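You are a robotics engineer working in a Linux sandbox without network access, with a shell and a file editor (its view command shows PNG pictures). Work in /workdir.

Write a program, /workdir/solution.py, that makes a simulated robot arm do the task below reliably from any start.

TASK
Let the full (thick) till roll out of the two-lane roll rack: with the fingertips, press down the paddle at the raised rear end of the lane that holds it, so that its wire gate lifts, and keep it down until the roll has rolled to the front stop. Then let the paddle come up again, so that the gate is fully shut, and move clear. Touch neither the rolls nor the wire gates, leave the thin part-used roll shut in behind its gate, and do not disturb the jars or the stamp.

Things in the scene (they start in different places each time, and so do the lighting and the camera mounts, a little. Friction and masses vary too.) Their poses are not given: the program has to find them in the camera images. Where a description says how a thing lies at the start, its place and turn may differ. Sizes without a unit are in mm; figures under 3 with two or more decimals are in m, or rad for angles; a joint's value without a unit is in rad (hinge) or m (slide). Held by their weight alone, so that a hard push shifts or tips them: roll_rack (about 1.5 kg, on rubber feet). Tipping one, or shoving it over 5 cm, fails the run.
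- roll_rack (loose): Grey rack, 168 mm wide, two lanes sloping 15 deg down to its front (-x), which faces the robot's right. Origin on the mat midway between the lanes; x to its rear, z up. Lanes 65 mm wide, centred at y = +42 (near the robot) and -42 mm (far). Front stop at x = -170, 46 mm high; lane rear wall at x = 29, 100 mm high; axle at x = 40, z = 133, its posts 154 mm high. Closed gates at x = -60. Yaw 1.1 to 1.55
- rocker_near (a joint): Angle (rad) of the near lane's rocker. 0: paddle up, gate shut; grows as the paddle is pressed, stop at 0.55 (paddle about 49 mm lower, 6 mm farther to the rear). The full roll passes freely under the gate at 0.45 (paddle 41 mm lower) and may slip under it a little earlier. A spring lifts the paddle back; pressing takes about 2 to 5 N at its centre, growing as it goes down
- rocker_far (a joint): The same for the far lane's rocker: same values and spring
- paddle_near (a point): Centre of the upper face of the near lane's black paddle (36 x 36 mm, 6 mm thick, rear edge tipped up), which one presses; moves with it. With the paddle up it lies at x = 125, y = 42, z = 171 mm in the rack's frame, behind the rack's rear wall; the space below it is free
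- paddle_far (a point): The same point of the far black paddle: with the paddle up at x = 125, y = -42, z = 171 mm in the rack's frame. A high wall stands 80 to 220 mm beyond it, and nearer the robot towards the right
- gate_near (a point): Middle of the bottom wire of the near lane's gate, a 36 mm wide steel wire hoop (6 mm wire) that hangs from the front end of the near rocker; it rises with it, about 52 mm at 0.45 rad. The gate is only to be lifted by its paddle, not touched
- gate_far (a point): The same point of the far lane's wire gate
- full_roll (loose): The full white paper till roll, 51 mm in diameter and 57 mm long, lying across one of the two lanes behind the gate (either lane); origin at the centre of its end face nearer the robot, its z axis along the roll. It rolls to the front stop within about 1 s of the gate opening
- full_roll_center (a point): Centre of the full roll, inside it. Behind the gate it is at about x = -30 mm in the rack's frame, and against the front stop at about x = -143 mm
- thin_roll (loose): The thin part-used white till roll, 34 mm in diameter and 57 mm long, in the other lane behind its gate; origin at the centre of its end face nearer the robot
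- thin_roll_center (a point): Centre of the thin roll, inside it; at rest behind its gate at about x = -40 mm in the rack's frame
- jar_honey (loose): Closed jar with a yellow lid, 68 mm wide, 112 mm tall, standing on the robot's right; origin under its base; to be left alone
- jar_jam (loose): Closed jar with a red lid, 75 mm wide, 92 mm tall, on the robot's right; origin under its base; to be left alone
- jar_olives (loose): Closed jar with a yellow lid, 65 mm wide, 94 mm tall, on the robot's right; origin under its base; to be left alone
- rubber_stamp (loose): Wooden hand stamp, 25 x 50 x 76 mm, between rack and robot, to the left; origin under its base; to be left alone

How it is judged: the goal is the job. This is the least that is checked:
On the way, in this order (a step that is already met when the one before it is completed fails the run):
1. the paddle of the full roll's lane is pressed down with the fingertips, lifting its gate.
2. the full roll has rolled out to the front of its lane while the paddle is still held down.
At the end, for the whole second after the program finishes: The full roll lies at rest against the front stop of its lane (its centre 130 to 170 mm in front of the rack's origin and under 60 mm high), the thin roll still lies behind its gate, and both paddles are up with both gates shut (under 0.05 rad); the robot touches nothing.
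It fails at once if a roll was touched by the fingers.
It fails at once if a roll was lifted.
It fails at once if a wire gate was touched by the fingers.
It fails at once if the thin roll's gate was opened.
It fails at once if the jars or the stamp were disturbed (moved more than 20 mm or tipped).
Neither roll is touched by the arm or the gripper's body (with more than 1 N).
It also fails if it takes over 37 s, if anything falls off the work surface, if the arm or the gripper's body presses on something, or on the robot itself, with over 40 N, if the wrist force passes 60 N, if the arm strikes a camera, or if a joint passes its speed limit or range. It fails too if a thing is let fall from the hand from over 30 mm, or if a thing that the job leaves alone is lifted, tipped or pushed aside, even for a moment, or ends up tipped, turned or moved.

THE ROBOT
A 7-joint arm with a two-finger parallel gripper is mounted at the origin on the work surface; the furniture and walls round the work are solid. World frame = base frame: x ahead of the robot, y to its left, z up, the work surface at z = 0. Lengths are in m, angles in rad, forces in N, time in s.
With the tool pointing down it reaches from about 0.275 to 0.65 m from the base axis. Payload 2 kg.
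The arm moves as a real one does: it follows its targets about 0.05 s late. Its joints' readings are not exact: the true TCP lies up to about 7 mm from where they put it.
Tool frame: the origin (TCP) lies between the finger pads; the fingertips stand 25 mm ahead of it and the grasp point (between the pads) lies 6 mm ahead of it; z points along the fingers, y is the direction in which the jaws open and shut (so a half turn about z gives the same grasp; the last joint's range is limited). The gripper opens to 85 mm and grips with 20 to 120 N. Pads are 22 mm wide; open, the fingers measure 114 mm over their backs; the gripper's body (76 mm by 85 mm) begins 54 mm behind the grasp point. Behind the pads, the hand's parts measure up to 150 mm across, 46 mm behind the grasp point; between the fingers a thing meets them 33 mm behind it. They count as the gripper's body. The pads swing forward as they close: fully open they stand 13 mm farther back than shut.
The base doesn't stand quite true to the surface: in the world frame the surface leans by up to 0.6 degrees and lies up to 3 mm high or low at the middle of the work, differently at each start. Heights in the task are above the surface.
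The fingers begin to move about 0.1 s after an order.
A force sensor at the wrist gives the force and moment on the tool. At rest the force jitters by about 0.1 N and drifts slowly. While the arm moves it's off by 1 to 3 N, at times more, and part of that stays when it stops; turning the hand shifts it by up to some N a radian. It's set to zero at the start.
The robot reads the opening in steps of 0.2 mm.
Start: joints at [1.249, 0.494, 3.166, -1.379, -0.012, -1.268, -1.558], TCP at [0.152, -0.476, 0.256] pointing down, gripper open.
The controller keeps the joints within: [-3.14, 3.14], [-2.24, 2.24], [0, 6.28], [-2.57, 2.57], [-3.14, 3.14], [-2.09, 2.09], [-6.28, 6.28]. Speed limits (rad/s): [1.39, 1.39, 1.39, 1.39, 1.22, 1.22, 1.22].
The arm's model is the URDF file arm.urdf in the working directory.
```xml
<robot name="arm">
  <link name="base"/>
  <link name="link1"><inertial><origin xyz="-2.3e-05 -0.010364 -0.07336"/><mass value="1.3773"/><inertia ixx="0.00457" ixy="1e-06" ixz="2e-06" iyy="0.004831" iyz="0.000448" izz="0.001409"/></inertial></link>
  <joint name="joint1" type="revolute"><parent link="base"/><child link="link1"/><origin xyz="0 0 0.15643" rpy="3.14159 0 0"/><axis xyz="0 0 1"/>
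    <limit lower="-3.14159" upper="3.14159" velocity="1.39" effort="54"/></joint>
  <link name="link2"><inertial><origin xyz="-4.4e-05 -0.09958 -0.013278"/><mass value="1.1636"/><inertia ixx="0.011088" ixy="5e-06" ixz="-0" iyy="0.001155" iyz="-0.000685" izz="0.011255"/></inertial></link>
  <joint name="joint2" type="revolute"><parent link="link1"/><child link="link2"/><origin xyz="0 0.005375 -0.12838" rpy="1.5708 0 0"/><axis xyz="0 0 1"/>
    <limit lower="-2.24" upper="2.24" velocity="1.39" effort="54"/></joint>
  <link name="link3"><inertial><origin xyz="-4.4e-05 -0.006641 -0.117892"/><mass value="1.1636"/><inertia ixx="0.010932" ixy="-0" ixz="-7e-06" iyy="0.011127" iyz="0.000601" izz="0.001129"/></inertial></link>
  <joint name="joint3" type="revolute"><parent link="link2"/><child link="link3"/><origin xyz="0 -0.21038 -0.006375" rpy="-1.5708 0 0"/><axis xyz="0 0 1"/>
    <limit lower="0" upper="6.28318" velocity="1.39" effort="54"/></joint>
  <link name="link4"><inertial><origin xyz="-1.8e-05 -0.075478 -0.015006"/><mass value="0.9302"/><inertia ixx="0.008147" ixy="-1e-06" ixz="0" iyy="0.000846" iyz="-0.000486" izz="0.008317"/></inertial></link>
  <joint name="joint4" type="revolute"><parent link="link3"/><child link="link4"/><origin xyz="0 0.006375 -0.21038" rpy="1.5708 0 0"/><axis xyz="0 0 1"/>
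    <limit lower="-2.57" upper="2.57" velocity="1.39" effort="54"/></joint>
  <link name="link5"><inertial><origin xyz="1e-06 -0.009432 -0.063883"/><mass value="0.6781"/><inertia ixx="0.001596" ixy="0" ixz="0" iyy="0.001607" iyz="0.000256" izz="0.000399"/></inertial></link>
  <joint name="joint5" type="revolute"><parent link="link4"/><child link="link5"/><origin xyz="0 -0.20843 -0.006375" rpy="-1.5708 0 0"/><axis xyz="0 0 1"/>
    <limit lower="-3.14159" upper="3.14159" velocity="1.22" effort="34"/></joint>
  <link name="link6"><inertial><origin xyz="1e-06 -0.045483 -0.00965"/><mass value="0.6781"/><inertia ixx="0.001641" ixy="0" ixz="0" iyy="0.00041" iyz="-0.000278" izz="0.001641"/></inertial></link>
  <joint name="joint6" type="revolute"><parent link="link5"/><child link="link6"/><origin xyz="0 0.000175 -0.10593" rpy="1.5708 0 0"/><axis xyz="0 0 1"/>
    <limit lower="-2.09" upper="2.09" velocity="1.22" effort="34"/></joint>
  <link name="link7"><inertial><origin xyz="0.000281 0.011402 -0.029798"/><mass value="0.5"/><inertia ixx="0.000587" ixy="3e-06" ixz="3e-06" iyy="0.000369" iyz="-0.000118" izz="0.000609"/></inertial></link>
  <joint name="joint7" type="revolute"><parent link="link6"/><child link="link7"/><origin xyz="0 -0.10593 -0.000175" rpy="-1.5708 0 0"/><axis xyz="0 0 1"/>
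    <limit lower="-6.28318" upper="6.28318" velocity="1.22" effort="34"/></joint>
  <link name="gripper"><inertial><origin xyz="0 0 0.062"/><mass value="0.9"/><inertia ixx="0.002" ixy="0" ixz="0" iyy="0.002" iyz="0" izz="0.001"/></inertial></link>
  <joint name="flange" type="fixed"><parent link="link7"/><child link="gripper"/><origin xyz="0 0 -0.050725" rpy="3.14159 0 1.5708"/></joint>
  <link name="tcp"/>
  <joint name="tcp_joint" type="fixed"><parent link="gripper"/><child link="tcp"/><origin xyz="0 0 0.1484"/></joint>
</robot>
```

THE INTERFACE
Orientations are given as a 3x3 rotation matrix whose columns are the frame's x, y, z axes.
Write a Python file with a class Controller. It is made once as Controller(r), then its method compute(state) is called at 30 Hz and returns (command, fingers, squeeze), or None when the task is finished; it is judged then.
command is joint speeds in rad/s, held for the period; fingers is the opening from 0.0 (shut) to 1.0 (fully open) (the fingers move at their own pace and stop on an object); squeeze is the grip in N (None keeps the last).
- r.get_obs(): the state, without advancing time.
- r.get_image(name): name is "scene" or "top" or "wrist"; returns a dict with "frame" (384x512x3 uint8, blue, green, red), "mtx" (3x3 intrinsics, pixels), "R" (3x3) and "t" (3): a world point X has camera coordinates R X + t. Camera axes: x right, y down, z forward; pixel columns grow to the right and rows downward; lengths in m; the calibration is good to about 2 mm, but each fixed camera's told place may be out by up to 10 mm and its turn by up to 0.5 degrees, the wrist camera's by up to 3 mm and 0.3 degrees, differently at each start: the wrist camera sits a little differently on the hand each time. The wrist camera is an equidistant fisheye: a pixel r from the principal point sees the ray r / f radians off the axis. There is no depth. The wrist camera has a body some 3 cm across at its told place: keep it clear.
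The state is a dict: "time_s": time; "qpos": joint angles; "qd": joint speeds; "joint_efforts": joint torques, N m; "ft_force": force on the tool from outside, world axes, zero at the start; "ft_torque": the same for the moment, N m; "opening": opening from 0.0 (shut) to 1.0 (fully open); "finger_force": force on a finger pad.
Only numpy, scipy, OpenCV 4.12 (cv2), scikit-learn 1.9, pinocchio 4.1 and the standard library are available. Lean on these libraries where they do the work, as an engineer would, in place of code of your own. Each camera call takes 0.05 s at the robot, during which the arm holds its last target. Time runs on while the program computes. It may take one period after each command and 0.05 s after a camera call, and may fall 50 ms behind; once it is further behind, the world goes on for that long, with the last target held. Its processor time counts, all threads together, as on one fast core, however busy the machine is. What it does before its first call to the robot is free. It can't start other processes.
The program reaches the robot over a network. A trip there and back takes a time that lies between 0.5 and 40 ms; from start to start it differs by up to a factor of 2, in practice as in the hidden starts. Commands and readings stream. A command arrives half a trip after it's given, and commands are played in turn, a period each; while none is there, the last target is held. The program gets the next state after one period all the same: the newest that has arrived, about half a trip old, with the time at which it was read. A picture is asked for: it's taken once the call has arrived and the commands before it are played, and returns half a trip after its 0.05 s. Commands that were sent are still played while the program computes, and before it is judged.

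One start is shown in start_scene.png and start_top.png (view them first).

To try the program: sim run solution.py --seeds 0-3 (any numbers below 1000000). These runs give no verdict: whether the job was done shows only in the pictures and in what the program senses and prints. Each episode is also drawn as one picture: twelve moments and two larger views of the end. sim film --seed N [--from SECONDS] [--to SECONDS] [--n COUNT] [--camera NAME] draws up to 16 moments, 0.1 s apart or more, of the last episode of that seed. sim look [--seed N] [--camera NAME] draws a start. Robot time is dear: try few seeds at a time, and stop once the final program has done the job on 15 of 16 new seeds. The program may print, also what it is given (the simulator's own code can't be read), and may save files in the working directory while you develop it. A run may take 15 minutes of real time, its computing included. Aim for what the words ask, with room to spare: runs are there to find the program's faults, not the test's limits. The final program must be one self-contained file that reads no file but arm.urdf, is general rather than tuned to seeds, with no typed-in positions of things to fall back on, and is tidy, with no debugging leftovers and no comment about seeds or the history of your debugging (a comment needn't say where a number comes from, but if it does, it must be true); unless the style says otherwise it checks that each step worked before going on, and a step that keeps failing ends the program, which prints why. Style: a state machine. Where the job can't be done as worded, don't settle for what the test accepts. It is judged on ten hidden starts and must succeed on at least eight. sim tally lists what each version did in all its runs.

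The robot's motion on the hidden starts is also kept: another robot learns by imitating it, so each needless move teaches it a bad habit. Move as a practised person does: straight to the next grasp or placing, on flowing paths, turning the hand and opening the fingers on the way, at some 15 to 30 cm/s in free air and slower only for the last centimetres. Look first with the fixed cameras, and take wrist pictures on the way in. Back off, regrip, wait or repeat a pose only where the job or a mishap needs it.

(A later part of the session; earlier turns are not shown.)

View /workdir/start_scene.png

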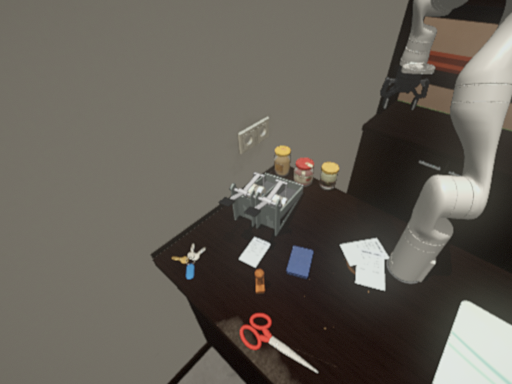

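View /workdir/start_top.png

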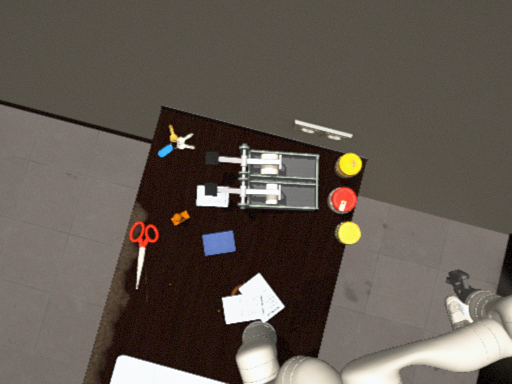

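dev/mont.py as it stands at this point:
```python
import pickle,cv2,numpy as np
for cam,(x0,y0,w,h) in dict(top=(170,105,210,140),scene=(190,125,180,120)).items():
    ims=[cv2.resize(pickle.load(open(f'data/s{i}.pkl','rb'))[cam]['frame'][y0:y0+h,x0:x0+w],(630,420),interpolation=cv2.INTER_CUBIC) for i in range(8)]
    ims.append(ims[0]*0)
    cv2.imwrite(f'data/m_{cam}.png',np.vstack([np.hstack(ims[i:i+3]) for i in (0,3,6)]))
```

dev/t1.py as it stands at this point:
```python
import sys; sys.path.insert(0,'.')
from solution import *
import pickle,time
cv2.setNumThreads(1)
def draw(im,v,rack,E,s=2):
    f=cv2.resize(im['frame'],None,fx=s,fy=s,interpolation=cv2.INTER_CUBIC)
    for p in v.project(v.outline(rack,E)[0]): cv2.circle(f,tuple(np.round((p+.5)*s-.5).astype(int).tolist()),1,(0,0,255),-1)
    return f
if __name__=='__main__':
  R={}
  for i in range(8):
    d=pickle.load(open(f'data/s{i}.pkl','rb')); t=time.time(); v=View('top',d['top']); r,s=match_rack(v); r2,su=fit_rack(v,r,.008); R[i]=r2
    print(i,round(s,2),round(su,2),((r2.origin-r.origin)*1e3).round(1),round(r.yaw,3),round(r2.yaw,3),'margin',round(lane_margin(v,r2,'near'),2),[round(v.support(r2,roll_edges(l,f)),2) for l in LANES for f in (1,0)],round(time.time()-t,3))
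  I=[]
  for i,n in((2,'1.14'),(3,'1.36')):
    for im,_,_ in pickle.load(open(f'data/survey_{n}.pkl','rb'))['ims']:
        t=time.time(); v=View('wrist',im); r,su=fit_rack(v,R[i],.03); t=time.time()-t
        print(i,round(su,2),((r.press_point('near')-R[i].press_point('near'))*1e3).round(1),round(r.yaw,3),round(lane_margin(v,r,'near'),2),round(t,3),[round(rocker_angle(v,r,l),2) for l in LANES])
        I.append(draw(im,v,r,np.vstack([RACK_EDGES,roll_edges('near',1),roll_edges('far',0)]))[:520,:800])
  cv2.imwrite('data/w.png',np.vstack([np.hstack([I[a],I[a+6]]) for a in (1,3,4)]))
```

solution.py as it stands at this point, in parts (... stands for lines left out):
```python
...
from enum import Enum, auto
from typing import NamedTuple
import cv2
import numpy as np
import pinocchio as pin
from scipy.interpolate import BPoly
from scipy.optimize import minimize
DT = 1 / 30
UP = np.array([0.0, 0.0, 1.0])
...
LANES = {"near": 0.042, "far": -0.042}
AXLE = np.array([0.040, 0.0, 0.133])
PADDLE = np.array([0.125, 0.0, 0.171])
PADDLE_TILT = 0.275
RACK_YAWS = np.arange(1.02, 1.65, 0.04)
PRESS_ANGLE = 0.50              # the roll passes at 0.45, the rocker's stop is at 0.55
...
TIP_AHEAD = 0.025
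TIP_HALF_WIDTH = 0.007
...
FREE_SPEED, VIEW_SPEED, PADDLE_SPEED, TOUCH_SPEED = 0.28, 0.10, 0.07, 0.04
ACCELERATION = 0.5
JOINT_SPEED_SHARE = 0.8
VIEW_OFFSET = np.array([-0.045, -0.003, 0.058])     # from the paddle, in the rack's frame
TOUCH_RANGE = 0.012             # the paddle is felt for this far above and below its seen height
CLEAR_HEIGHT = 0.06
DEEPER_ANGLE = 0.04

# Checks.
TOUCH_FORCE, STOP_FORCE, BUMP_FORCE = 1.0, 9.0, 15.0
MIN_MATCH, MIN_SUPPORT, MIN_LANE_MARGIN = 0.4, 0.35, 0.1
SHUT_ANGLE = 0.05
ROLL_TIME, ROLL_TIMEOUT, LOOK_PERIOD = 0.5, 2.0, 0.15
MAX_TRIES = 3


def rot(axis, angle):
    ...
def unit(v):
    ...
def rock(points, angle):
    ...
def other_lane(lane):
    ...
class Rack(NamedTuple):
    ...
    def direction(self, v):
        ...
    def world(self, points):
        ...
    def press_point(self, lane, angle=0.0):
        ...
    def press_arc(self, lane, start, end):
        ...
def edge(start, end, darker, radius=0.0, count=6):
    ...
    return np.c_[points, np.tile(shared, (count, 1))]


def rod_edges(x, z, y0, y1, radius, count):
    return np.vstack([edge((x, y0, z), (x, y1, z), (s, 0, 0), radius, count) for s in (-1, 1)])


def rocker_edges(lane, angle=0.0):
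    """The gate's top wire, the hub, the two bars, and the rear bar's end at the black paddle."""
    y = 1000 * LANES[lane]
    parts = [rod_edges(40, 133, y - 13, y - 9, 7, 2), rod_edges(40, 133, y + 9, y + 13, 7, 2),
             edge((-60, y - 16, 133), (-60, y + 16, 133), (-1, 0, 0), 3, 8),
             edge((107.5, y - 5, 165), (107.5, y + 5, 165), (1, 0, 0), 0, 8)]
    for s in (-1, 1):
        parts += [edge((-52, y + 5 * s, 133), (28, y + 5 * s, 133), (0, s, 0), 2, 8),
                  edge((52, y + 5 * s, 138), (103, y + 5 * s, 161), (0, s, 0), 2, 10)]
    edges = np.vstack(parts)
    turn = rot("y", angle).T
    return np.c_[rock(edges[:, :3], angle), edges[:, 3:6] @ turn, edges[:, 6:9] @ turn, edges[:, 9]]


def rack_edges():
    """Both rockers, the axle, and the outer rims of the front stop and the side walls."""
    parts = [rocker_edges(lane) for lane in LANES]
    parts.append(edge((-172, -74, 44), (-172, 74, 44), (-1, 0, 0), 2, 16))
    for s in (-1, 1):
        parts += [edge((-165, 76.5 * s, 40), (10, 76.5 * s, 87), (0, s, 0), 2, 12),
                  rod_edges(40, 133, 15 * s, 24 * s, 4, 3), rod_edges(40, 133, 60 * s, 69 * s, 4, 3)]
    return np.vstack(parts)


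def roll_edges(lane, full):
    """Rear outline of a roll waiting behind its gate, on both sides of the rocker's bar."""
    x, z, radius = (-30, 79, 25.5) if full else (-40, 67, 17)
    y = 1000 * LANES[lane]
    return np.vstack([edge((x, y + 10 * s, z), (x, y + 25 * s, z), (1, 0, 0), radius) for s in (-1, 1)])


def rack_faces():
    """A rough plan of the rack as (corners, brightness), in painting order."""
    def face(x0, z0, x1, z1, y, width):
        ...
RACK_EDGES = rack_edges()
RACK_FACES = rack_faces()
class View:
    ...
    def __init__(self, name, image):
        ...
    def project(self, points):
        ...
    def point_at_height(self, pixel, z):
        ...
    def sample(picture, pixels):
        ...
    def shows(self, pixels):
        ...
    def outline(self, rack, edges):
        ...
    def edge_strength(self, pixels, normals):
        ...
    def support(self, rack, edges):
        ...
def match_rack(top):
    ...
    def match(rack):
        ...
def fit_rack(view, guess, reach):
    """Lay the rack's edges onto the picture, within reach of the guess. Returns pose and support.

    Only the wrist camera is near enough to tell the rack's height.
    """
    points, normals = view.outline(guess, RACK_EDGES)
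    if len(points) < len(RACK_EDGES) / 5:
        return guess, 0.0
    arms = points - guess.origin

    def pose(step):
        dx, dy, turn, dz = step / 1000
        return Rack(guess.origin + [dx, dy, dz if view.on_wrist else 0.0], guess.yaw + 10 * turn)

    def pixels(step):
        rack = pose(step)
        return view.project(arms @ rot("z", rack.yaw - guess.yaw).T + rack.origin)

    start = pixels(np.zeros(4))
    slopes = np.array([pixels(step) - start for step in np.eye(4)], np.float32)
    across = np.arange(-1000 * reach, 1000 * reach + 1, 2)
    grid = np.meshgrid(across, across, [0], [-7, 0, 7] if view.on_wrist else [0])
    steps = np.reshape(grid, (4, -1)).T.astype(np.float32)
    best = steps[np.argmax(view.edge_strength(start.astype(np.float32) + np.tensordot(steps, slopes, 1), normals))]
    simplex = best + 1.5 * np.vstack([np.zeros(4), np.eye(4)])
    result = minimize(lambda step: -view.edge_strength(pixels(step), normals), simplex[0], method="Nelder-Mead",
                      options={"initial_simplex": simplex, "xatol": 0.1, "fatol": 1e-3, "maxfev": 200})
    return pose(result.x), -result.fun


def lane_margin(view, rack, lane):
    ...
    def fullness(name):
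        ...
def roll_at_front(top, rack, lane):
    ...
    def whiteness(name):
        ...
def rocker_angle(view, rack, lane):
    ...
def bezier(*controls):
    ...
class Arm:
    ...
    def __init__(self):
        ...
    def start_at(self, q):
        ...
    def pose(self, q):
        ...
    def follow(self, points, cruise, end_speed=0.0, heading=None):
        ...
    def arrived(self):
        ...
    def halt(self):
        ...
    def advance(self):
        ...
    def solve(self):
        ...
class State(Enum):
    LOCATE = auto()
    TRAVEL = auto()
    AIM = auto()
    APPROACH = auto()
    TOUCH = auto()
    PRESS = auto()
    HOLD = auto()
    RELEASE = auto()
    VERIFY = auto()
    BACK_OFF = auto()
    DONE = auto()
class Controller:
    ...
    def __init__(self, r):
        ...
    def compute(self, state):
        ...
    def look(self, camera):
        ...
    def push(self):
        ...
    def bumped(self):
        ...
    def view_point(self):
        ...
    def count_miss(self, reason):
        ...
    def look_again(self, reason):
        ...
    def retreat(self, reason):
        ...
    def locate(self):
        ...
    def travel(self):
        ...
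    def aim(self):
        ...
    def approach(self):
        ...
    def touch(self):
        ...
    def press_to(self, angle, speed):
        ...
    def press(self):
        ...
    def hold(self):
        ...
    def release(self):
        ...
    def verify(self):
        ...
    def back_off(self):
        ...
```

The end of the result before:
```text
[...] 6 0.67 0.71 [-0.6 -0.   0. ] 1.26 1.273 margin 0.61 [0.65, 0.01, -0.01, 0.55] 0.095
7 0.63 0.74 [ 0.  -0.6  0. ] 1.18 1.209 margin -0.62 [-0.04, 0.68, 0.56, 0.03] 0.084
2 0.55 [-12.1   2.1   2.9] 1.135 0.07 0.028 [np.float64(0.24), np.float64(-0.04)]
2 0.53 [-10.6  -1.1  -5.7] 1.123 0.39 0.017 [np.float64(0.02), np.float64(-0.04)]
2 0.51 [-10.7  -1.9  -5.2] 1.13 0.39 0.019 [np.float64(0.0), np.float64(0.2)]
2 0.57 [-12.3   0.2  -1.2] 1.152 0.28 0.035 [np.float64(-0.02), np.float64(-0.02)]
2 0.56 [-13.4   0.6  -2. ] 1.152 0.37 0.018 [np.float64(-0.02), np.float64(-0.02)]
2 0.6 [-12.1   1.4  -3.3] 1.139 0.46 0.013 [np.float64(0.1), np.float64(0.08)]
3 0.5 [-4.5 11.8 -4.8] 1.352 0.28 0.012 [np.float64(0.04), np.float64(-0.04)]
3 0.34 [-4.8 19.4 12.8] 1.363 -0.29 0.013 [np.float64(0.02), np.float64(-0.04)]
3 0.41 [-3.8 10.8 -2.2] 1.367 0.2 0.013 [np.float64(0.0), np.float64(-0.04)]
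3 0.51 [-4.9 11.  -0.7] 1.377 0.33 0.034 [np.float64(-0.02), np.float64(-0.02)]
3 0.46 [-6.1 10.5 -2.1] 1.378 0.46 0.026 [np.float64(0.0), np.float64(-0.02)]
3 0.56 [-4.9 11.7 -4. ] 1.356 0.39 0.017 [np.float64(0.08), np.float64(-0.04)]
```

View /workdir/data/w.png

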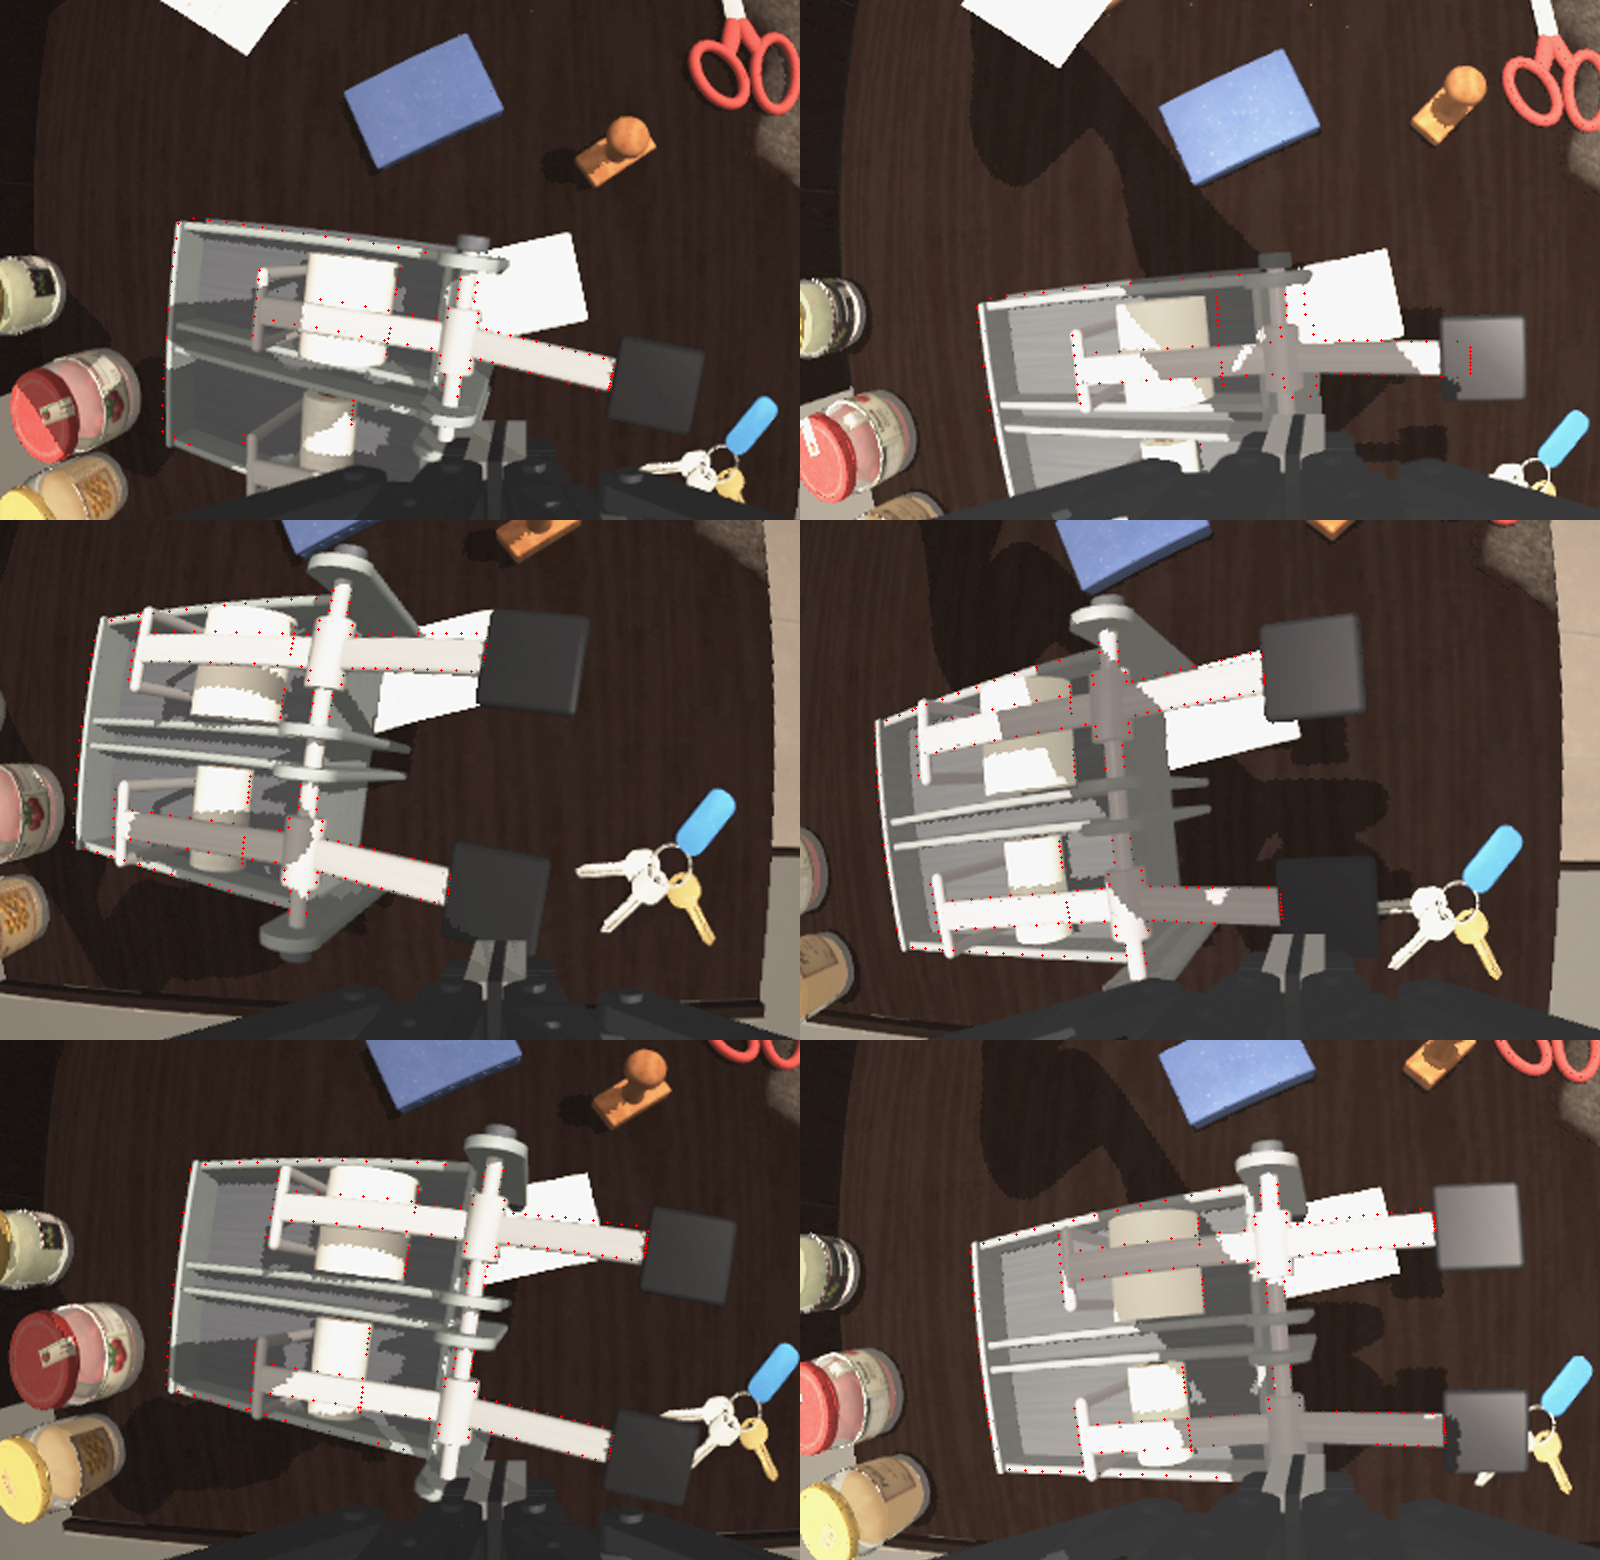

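```bash
cd /workdir; cat > dev/bundle.py <<'E'
import sys; sys.path.insert(0,'.')
from solution import *
import pickle
from scipy.optimize import least_squares
from scipy.spatial.transform import Rotation as Ro
P0=dict(hub=7,gx=-60,gz=133,ex=107.5,fw=5,fz0=133,fz1=133,rw=5,rz0=138,rz1=161,sx=-172,sz=44,wy=76.5,wz0=40,wz1=87,ax=4,iy=8,iz0=40,iz1=66,ir=2,px=141,pz=174,pw=16.5)
def model(p):
    E={}
    def add(k,e): E.setdefault(k,[]).append(e)
    for y in (42,-42):
        add('hub',rod_edges(40,133,y-13,y-9,p['hub'],2));add('hub',rod_edges(40,133,y+9,y+13,p['hub'],2))
        add('gate',edge((p['gx'],y-16,p['gz']),(p['gx'],y+16,p['gz']),(-1,0,0),3,8))
        add('end',edge((p['ex'],y-5,166),(p['ex'],y+5,166),(1,0,0),0,8))
        add('prear',edge((p['px'],y-15,p['pz']),(p['px'],y+15,p['pz']),(1,0,0),1.5,8))
        for s in(-1,1):
            add('fbar',edge((-52,y+p['fw']*s,p['fz0']),(28,y+p['fw']*s,p['fz1']),(0,s,0),2,8))
            add('rbar',edge((52,y+p['rw']*s,p['rz0']),(103,y+p['rw']*s,p['rz1']),(0,s,0),2,10))
            add('pside',edge((111,y+p['pw']*s,165.5),(139,y+p['pw']*s,173.5),(0,s,0),1.5,6))
    add('stop',edge((p['sx'],-74,p['sz']),(p['sx'],74,p['sz']),(-1,0,0),2,16))
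    for s in(-1,1):
        add('wall',edge((-165,p['wy']*s,p['wz0']),(10,p['wy']*s,p['wz1']),(0,s,0),2,12))
        add('ax',rod_edges(40,133,15*s,24*s,p['ax'],3));add('ax',rod_edges(40,133,60*s,69*s,p['ax'],3))
        for t in(-1,1): add('inner',edge((-165,p['iy']*s,p['iz0']),(-70,p['iy']*s,p['iz1']),(0,t,0),p['ir'],6))
    return np.vstack([np.vstack(v) for v in E.values()]),np.concatenate([[k]*len(np.vstack(v)) for k,v in E.items()])
V=[];R0=[]
for j,(i,n) in enumerate(((2,'1.14'),(3,'1.36'))):
    v=View('top',pickle.load(open(f'data/s{i}.pkl','rb'))['top']); r=match_rack(v)[0]
    vs=[View('wrist',im) for im,_,_ in pickle.load(open(f'data/survey_{n}.pkl','rb'))['ims']]
    R0.append(fit_rack(vs[5],r,.03)[0])
    for v in vs: v.R0,v.t0=v.R,v.t; v.sh=v.shows; v.shows=lambda p:np.ones(len(p),bool); V.append((j,v))
n=len(P0)
def pix(x):
    E,names=model({k:P0[k]+d for k,d in zip(P0,x)}); out=[]
    for j,v in V:
        y=x[n+12*j:n+12*j+12]; dR=Ro.from_rotvec(y[6:9]*.002).as_matrix(); v.R=dR@v.R0; v.t=dR@v.t0+y[9:12]/1e3
        F=E.copy(); F[:,:3]=Ro.from_rotvec([y[4]*.003,y[5]*.003,0]).apply(F[:,:3])
        p,nn=v.outline(Rack(R0[j].origin+y[:3]/1e3*3,R0[j].yaw+y[3]*.02),F); out.append((v.project(p),nn))
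    return out,names
x=np.zeros(n+24)
for w in (4,3,2.5,2,2):
    o,names=pix(x); T=[]; s=np.arange(-w,w+.01,.1)
    for (p,nn),(j,v) in zip(o,V):
        g=-(v.sample(v.gradient,p+s[:,None,None]*nn)*nn).sum(-1); g=cv2.GaussianBlur(g,(1,15),0,sigmaY=4); k=g.argmax(0)
        T.append((p+s[k,None]*nn,nn,(g.max(0)>.04)&(k>0)&(k<len(s)-1)&v.sh(p)))
    f=lambda x:np.r_[np.concatenate([((p-t)*nn).sum(1)[ok] for (p,_),(t,nn,ok) in zip(pix(x)[0],T)]),x*.15]
    r=least_squares(f,x,loss='soft_l1',f_scale=.4,max_nfev=15); x=r.x; print(np.median(abs(r.fun)))
print({k:round(float(P0[k]+d),1) for k,d in zip(P0,x)}); print(x[n:].reshape(2,12).round(1))
N=np.concatenate([names[ok] for _,_,ok in T])
for k in set(N): print(k,(N==k).sum(),np.median(abs(r.fun[:len(N)][N==k])).round(2))
E
python3 dev/bundle.py
```

```text
0.23255757669685362
0.206377397361079
0.20297327130608403
0.19709028193344108
0.19833167292115725
{'hub': 8.3, 'gx': -59.3, 'gz': 127.7, 'ex': 105.1, 'fw': 4.7, 'fz0': 128.4, 'fz1': 130.5, 'rw': 5.1, 'rz0': 135.1, 'rz1': 159.5, 'sx': -168.8, 'sz': 34.8, 'wy': 82.0, 'wz0': 18.3, 'wz1': 71.4, 'ax': 3.7, 'iy': 8.5, 'iz0': 27.0, 'iz1': 56.7, 'ir': 2.3, 'px': 137.5, 'pz': 175.8, 'pw': 15.7}
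[[ 0.  -0.4 -0.8  0.2  2.6  6.9  1.7 -4.9 -4.8 -0.1 -0.1  0.3]
 [ 0.5 -0.   1.3  0.5  0.2  7.8 -1.2 -5.7 -5.6  0.1  0.2 -0.3]]
gate 125 0.11
fbar 162 0.29
prear 97 0.4
stop 170 0.1
end 132 0.2
ax 146 0.22
hub 82 0.39
inner 245 0.19
wall 184 0.23
rbar 233 0.12
pside 152 0.21
```

```bash
cd /workdir; sed -i "s/p\['wz1'\]),(0,s,0),2,12))/p['wz1']),(0,-1,0),2,12))/; s/,x\*.15\]/,x*W]/; s/^x=np.zeros(n+24)/x=np.zeros(n+24); W=np.r_[[3 if k in ('sz','gx','pz') else .3 for k in P0],np.tile([.1]*4+[1]*8,2)]/" dev/bundle.py; python3 dev/bundle.py
```

```text
0.2589834243692746
0.2257221794331158
0.20763545826873053
0.20704697417683104
0.20183985030495377
{'hub': 8.5, 'gx': -59.3, 'gz': 131.2, 'ex': 106.0, 'fw': 4.7, 'fz0': 131.7, 'fz1': 132.1, 'rw': 5.0, 'rz0': 136.3, 'rz1': 159.5, 'sx': -169.9, 'sz': 41.4, 'wy': 77.8, 'wz0': 36.8, 'wz1': 87.8, 'ax': 3.7, 'iy': 8.5, 'iz0': 33.0, 'iz1': 60.8, 'ir': 2.3, 'px': 138.9, 'pz': 174.0, 'pw': 15.7}
[[ 0.  -0.5 -1.5  0.2  2.4  2.5  1.4 -1.4 -4.5 -0.  -0.   0. ]
 [ 0.7 -0.1  0.8  0.5 -0.1  3.4 -0.2 -2.5 -5.2  0.   0.  -0. ]]
prear 97 0.31
pside 150 0.25
rbar 232 0.11
wall 171 0.21
ax 146 0.32
fbar 162 0.21
hub 77 0.38
inner 246 0.19
end 132 0.39
gate 125 0.11
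stop 170 0.11
```

```bash
cd /workdir; python3 - <<'E'
s=open('solution.py').read()
def rep(a,b):
    global s
    assert s.count(a)==1,a
    s=s.replace(a,b)
a=s.index('def rocker_edges'); b=s.index('def roll_edges')
s=s[:a]+'''def rocker_edges(lane, angle=0.0):
    """The hub, the gate's top wire, the rear bar's end at the black paddle, both bars and the paddle."""
    y = 1000 * LANES[lane]
    parts = [rod_edges(40, 133, y - 13, y - 9, 8, 3), rod_edges(40, 133, y + 9, y + 13, 8, 3),
             edge((-59.5, y - 16, 132), (-59.5, y + 16, 132), (-1, 0, 0), 3, 8),
             edge((106.5, y - 5, 166), (106.5, y + 5, 166), (1, 0, 0), 0, 14),
             edge((139.5, y - 15, 174), (139.5, y + 15, 174), (1, 0, 0), 1.5, 6)]
    for s in (-1, 1):
        parts += [edge((-52, y + 5 * s, 132), (28, y + 5 * s, 132), (0, s, 0), 2, 8),
                  edge((52, y + 5 * s, 137), (103, y + 5 * s, 160), (0, s, 0), 2, 10),
                  edge((111, y + 16 * s, 165.5), (137, y + 16 * s, 173), (0, s, 0), 1.5, 4)]
    edges = np.vstack(parts)
    turn = rot("y", angle).T
    return np.c_[rock(edges[:, :3], angle), edges[:, 3:6] @ turn, edges[:, 6:9] @ turn, edges[:, 9]]


def rack_edges():
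    """Both rockers, the axle, and the rims of the front stop and the lanes' walls."""
    parts = [rocker_edges(lane) for lane in LANES]
    parts.append(edge((-170.5, -74, 42.5), (-170.5, 74, 42.5), (-1, 0, 0), 2, 14))
    for s in (-1, 1):
        parts += [rod_edges(40, 133, 15 * s, 24 * s, 4, 3), rod_edges(40, 133, 60 * s, 69 * s, 4, 3)]
        for side in ((0, -1, 0), (0, 1, 0)):
            parts += [edge((-165, 77.5 * s, 37), (10, 77.5 * s, 88), side, 2, 6),
                      edge((-165, 8.5 * s, 34), (-70, 8.5 * s, 61), side, 2, 3)]
    return np.vstack(parts)


'''+s[b:]
rep("[-7, 0, 7] if","[-8, -4, 0, 4, 8] if")
rep("1000 * reach + 1, 2)","1000 * reach + 1, 2.5)")
rep('''method="Nelder-Mead",
''','''method="Nelder-Mead",
                      bounds=[(None, None)] * 3 + [(-12, 12)],
''')
open('solution.py','w').write(s)
E
python3 dev/t1.py
cat > dev/wrap.py <<'E'

import pickle as _pk
_C=Controller
class Controller(_C):
    def __init__(s,r):
        super().__init__(r); s.L=[]; s.I=[]
    def look(s,c):
        im=s.robot.get_image(c); s.I.append((s.state.name,c,s.time,im,None if s.rack is None else tuple(s.rack))); return View(c,im)
    def compute(s,st):
        o=super().compute(st); s.L.append((s.state.name,st,s.arm.tip.copy(),s.heights[-1],None if s.rack is None else tuple(s.rack),o))
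        if o is None:
            key=int(abs(s.I[0][3]['t'][0])*1e7)%100000
            print(key,[(b[0],round(b[1]['time_s'],2)) for a,b in zip(s.L,s.L[1:]) if a[0]!=b[0]])
            _pk.dump(dict(L=s.L,I=s.I,lane=s.lane),open(f'data/run_{key}.pkl','wb'))
        return o
E
```

```text
0 0.66 0.69 [1.8 0.4 0. ] 1.1 1.099 margin -0.61 [0.01, 0.66, 0.58, 0.02] 0.143
1 0.73 0.59 [ 2.  -0.1  0. ] 1.5 1.524 margin 0.5 [0.58, 0.15, 0.02, 0.58] 0.113
2 0.77 0.61 [ 0.1 -0.6  0. ] 1.14 1.135 margin 0.6 [0.76, -0.03, 0.22, 0.62] 0.076
3 0.8 0.6 [ 1.1 -1.7  0. ] 1.38 1.368 margin 0.65 [0.66, 0.02, -0.05, 0.62] 0.071
4 0.68 0.7 [-0.2  1.   0. ] 1.14 1.131 margin -0.59 [0.04, 0.66, 0.57, 0.02] 0.078
5 0.71 0.72 [-0.7 -0.3  0. ] 1.22 1.226 margin 0.56 [0.6, 0.0, 0.04, 0.57] 0.077
6 0.67 0.68 [-0.4 -0.2  0. ] 1.26 1.275 margin 0.61 [0.66, 0.01, -0.01, 0.56] 0.078
7 0.63 0.73 [ 0.5 -0.1  0. ] 1.18 1.21 margin -0.61 [-0.03, 0.68, 0.54, 0.03] 0.106
2 0.58 [-12.2   1.1  -2.4] 1.145 0.27 0.029 [np.float64(0.02), np.float64(-0.04)]
2 0.54 [-11.5   0.5  -1.4] 1.146 0.47 0.017 [np.float64(-0.02), np.float64(-0.02)]
2 0.51 [-10.2   0.7  -0.8] 1.146 0.44 0.023 [np.float64(0.0), np.float64(-0.02)]
2 0.57 [-11.1   0.8  -0.9] 1.148 0.27 0.043 [np.float64(0.0), np.float64(0.0)]
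2 0.54 [-12.5   0.9  -1.4] 1.15 0.37 0.024 [np.float64(0.0), np.float64(0.0)]
2 0.57 [-12.4   1.   -2.5] 1.146 0.53 0.024 [np.float64(0.02), np.float64(0.08)]
3 0.51 [-5.9 11.3 -2.3] 1.376 0.37 0.044 [np.float64(0.02), np.float64(0.56)]
3 0.41 [-5.3 10.9 -0.5] 1.376 0.48 0.015 [np.float64(0.0), np.float64(-0.04)]
3 0.41 [-4.2 12.7  0.8] 1.376 0.2 0.016 [np.float64(0.0), np.float64(-0.04)]
3 0.52 [-4.4 12.   0.8] 1.378 0.32 0.04 [np.float64(0.0), np.float64(0.0)]
3 0.48 [-5.2 11.  -0.5] 1.375 0.46 0.03 [np.float64(0.0), np.float64(0.0)]
3 0.48 [-5.3 11.1 -2.9] 1.373 0.51 0.031 [np.float64(0.06), np.float64(-0.02)]
```

```bash
cd /workdir; sed -i 's/= 0.4, 0.35, 0.1/= 0.4, 0.28, 0.1/' solution.py; cat solution.py dev/wrap.py > dev/logged.py; sim run dev/logged.py --seeds 0-1
cat > dev/log.py <<'E'
import pickle,sys,numpy as np
d=pickle.load(open(f'data/run_{sys.argv[1]}.pkl','rb'))
for i,(n,st,tip,h,r,o) in enumerate(d['L']):
    if n=='TRAVEL' and i%10 or n in('HOLD','RELEASE') and i%3: continue
    print(n,round(st['time_s'],2),(tip*1e3).round(1),round(h*1e3,1),st['ft_force'].round(2),round(r[0][2]*1e3,1))
E
python3 dev/log.py 95085
```

```text
seed 0: ran (10.28 s)
  peaks (forces smoothed over 0.04 s; joint_speed as a share of its limit): {'wrist_N': 5.34, 'joint_speed': 0.5}
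  printed:
    HOLD: the roll did not come to the front stop
    Done: the full roll is at the front of the far lane and both gates are shut.
    95085 [('APPROACH', 2.95), ('TOUCH', 3.58), ('PRESS', 3.67), ('HOLD', 4.41), ('PRESS', 6.51), ('HOLD', 6.77), ('RELEASE', 7.45), ('DONE', 8.88)]
seed 1: ran (8.15 s)
  peaks (forces smoothed over 0.04 s; joint_speed as a share of its limit): {'wrist_N': 5.02, 'joint_speed': 0.44}
  printed:
    Done: the full roll is at the front of the near lane and both gates are shut.
    48247 [('APPROACH', 2.95), ('TOUCH', 3.51), ('PRESS', 3.98), ('HOLD', 4.71), ('RELEASE', 5.39), ('DONE', 6.74)]
seed 0 drawn, picture: /workdir/pics/film_12_0.png
seed 1 drawn, picture: /workdir/pics/film_12_1.png
2 run
TRAVEL 0.0 [ 152.8 -475.7  231.3] 231.3 [0. 0. 0.] 0.0
TRAVEL 0.38 [ 175.4 -447.6  232.5] 231.9 [-1.66 -0.3   0.86] 0.0
TRAVEL 0.72 [ 228.7 -380.8  235.1] 234.4 [-1.36 -0.79 -0.13] 0.0
TRAVEL 1.05 [ 286.6 -307.6  237.6] 237.1 [-0.55  0.31  0.35] 0.0
TRAVEL 1.38 [ 344.2 -234.1  239.5] 239.2 [-0.08  1.55  0.16] 0.0
TRAVEL 1.72 [ 401.1 -160.2  240.8] 240.6 [-0.42  1.44 -0.21] 0.0
TRAVEL 2.05 [457.2 -85.6 241. ] 241.1 [0.35 0.24 0.25] 0.0
TRAVEL 2.38 [511.9 -10.  239.5] 240.1 [-1.97 -0.88 -0.75] 0.0
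TRAVEL 2.72 [559.8  62.4 234.5] 236.0 [-0.53  1.91 -1.3 ] 0.0
APPROACH 2.95 [576.1  92.1 230. ] 231.2 [-0.69  0.48  0.34] 3.5
APPROACH 3.04 [577.8  96.4 229. ] 230.0 [-2.67 -1.36  0.36] 3.5
APPROACH 3.08 [579.3 101.  227.7] 229.7 [-2.14 -1.69  0.71] 3.5
APPROACH 3.11 [580.6 105.6 226.2] 229.1 [-0.94 -0.96  0.23] 3.5
APPROACH 3.14 [581.5 110.2 224.3] 228.1 [-1.33 -1.02  0.48] 3.5
APPROACH 3.17 [582.3 114.5 222. ] 226.8 [-1.43 -0.64 -0.22] 3.5
APPROACH 3.21 [582.8 118.7 219.2] 225.1 [-1.55 -0.81  0.46] 3.5
APPROACH 3.24 [583.1 122.4 215.9] 223.0 [-0.81 -0.39  0.83] 3.5
APPROACH 3.27 [583.3 125.6 212.1] 220.4 [-0.98  0.06  1.14] 3.5
APPROACH 3.31 [583.3 128.2 207.8] 217.3 [-0.58 -0.48  0.41] 3.5
APPROACH 3.34 [583.3 130.1 203.5] 213.7 [-1.2  -0.28  0.19] 3.5
APPROACH 3.38 [583.3 131.2 199.5] 209.6 [-1.88  0.11 -0.04] 3.5
APPROACH 3.41 [583.2 131.9 196. ] 205.2 [-2.21  0.48  0.3 ] 3.5
APPROACH 3.44 [583.2 132.2 193. ] 200.9 [-1.72  0.61  0.14] 3.5
APPROACH 3.48 [583.2 132.4 190.5] 196.9 [-1.61  0.7  -1.08] 3.5
APPROACH 3.51 [583.2 132.4 188.6] 193.5 [-1.14  0.52 -1.39] 3.5
APPROACH 3.54 [583.2 132.4 187.2] 190.6 [-1.24 -0.12 -1.8 ] 3.5
TOUCH 3.58 [583.2 132.4 185.9] 188.3 [-1.43 -0.44 -0.98] 3.5
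TOUCH 3.61 [583.2 132.4 184.5] 186.6 [-1.67 -0.04 -1.41] 3.5
TOUCH 3.64 [583.2 132.4 183.2] 185.3 [-1.88 -0.46 -0.93] 3.5
PRESS 3.67 [583.6 133.2 181.6] 184.2 [-1.91 -0.4  -0.11] 11.8
PRESS 3.71 [584.1 134.2 179.5] 183.0 [-1.92 -1.06  0.16] 11.8
PRESS 3.74 [584.4 134.9 177.3] 181.6 [-1.91 -0.99  0.24] 11.8
PRESS 3.77 [584.7 135.5 175.1] 179.9 [-1.37 -0.72  0.67] 11.8
PRESS 3.81 [585.  136.1 172.8] 178.0 [-1.17 -0.38 -0.05] 11.8
PRESS 3.84 [585.3 136.6 170.6] 175.8 [-1.1   0.02  0.35] 11.8
PRESS 3.88 [585.5 137.1 168.3] 173.6 [-1.26  0.07  1.53] 11.8
PRESS 3.91 [585.7 137.6 166. ] 171.5 [-1.26  0.24  2.25] 11.8
PRESS 3.94 [585.9 138.  163.7] 169.5 [-2.19  0.6   2.05] 11.8
PRESS 3.98 [586.1 138.4 161.4] 167.5 [-1.9   0.32  2.62] 11.8
PRESS 4.01 [586.3 138.7 159.1] 165.4 [-1.62  1.22  2.76] 11.8
PRESS 4.04 [586.4 139.  156.8] 163.3 [-1.4   0.93  3.37] 11.8
PRESS 4.08 [586.6 139.2 154.5] 161.2 [-0.93  0.87  3.55] 11.8
PRESS 4.11 [586.7 139.4 152.2] 159.0 [-0.73  1.22  3.41] 11.8
PRESS 4.14 [586.7 139.6 149.9] 156.8 [-0.87  0.76  2.99] 11.8
PRESS 4.17 [586.8 139.7 147.5] 154.7 [-0.73  1.37  3.51] 11.8
PRESS 4.21 [586.8 139.7 145.2] 152.5 [0.07 2.12 3.73] 11.8
PRESS 4.24 [586.7 139.6 142.9] 150.3 [0.06 2.19 3.91] 11.8
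PRESS 4.28 [586.7 139.5 141. ] 148.1 [0.05 2.33 4.02] 11.8
PRESS 4.31 [586.7 139.5 139.8] 145.9 [0.46 3.31 3.46] 11.8
PRESS 4.34 [586.6 139.4 139.1] 144.0 [0.38 3.19 2.82] 11.8
PRESS 4.38 [586.6 139.4 139. ] 142.5 [0.3  3.38 3.04] 11.8
HOLD 4.41 [586.6 139.4 139. ] 141.6 [0.1  3.06 2.43] 11.8
HOLD 4.51 [586.6 139.4 139. ] 140.9 [0.01 2.34 2.58] 11.8
HOLD 4.61 [586.6 139.4 139. ] 141.0 [-0.11  2.43  2.56] 11.8
HOLD 4.71 [586.6 139.4 139. ] 141.0 [-0.16  2.35  2.5 ] 11.8
HOLD 4.81 [586.6 139.4 139. ] 141.0 [-0.21  2.31  2.48] 11.8
HOLD 4.91 [586.6 139.4 139. ] 141.0 [-0.05  2.36  2.42] 11.8
HOLD 5.06 [586.6 139.4 139. ] 141.0 [-0.15  2.4   2.41] 11.8
HOLD 5.22 [586.6 139.4 139. ] 141.0 [-0.14  2.33  2.56] 11.8
HOLD 5.37 [586.6 139.4 139. ] 141.0 [-0.02  2.37  2.54] 11.8
HOLD 5.53 [586.6 139.4 139. ] 141.0 [-0.14  2.29  2.48] 11.8
HOLD 5.67 [586.6 139.4 139. ] 141.0 [-0.04  2.38  2.56] 11.8
HOLD 5.83 [586.6 139.4 139. ] 141.0 [-0.14  2.39  2.47] 11.8
HOLD 5.98 [586.6 139.4 139. ] 141.0 [-0.23  2.37  2.52] 11.8
HOLD 6.13 [586.6 139.4 139. ] 141.0 [-0.19  2.36  2.53] 11.8
HOLD 6.29 [586.6 139.4 139. ] 141.0 [-0.19  2.28  2.49] 11.8
HOLD 6.44 [586.6 139.4 139. ] 141.0 [-0.2   2.44  2.49] 11.8
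PRESS 6.51 [586.6 139.4 138.4] 141.0 [-0.22  2.33  2.55] 11.8
PRESS 6.6 [586.6 139.3 137.8] 140.9 [-0.3   2.29  3.  ] 11.8
PRESS 6.63 [586.5 139.2 137.1] 140.7 [-0.69  2.47  3.94] 11.8
PRESS 6.67 [586.5 139.2 136.4] 140.3 [-0.38  2.5   4.03] 11.8
PRESS 6.7 [586.5 139.1 135.8] 139.8 [-0.11  2.7   4.06] 11.8
PRESS 6.73 [586.5 139.1 135.6] 139.2 [-0.5   2.72  4.14] 11.8
HOLD 6.8 [586.5 139.1 135.6] 138.2 [-0.19  2.72  2.37] 11.8
HOLD 6.9 [586.5 139.1 135.6] 137.9 [-0.36  2.69  2.77] 11.8
HOLD 7.0 [586.5 139.1 135.6] 137.9 [-0.31  2.89  3.77] 11.8
HOLD 7.1 [586.5 139.1 135.6] 138.2 [-0.65  2.7   3.96] 11.8
HOLD 7.2 [586.5 139.1 135.6] 138.3 [-0.74  2.7   3.85] 11.8
HOLD 7.35 [586.5 139.1 135.6] 138.3 [-0.56  2.52  3.87] 11.8
RELEASE 7.45 [586.5 139.1 136.1] 138.3 [-0.58  2.35  3.84] 11.8
RELEASE 7.61 [586.7 139.5 141.1] 139.3 [-0.43  2.14  2.62] 11.8
RELEASE 7.71 [586.8 139.6 148.1] 144.5 [-1.62  1.26  2.91] 11.8
RELEASE 7.81 [586.5 139.2 155.1] 151.4 [-1.94  0.09  2.29] 11.8
RELEASE 7.91 [586.1 138.3 162. ] 158.1 [-2.83 -0.02  2.66] 11.8
RELEASE 8.01 [585.5 137.  168.9] 164.6 [-3.42 -1.95  1.42] 11.8
RELEASE 8.11 [584.6 135.3 175.6] 171.1 [-2.8  -1.74  1.63] 11.8
RELEASE 8.21 [583.6 133.3 182.2] 177.6 [-2.21  0.37  0.34] 11.8
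RELEASE 8.31 [583.2 132.4 189.6] 184.0 [-1.88 -0.78 -0.13] 11.8
RELEASE 8.41 [583.2 132.4 201.6] 191.9 [-1.61 -0.5  -0.56] 11.8
RELEASE 8.51 [583.2 132.4 218.1] 204.6 [-1.87  1.08 -0.86] 11.8
RELEASE 8.61 [583.2 132.4 231.9] 221.5 [-1.59 -1.27 -0.5 ] 11.8
RELEASE 8.71 [583.2 132.4 240.8] 235.2 [-1.52 -1.03  1.61] 11.8
RELEASE 8.81 [583.2 132.4 244.6] 243.2 [-1.33 -0.11  0.31] 11.8
DONE 8.88 [583.2 132.4 244.7] 245.5 [-1.65 -0.24  0.33] 11.8
```

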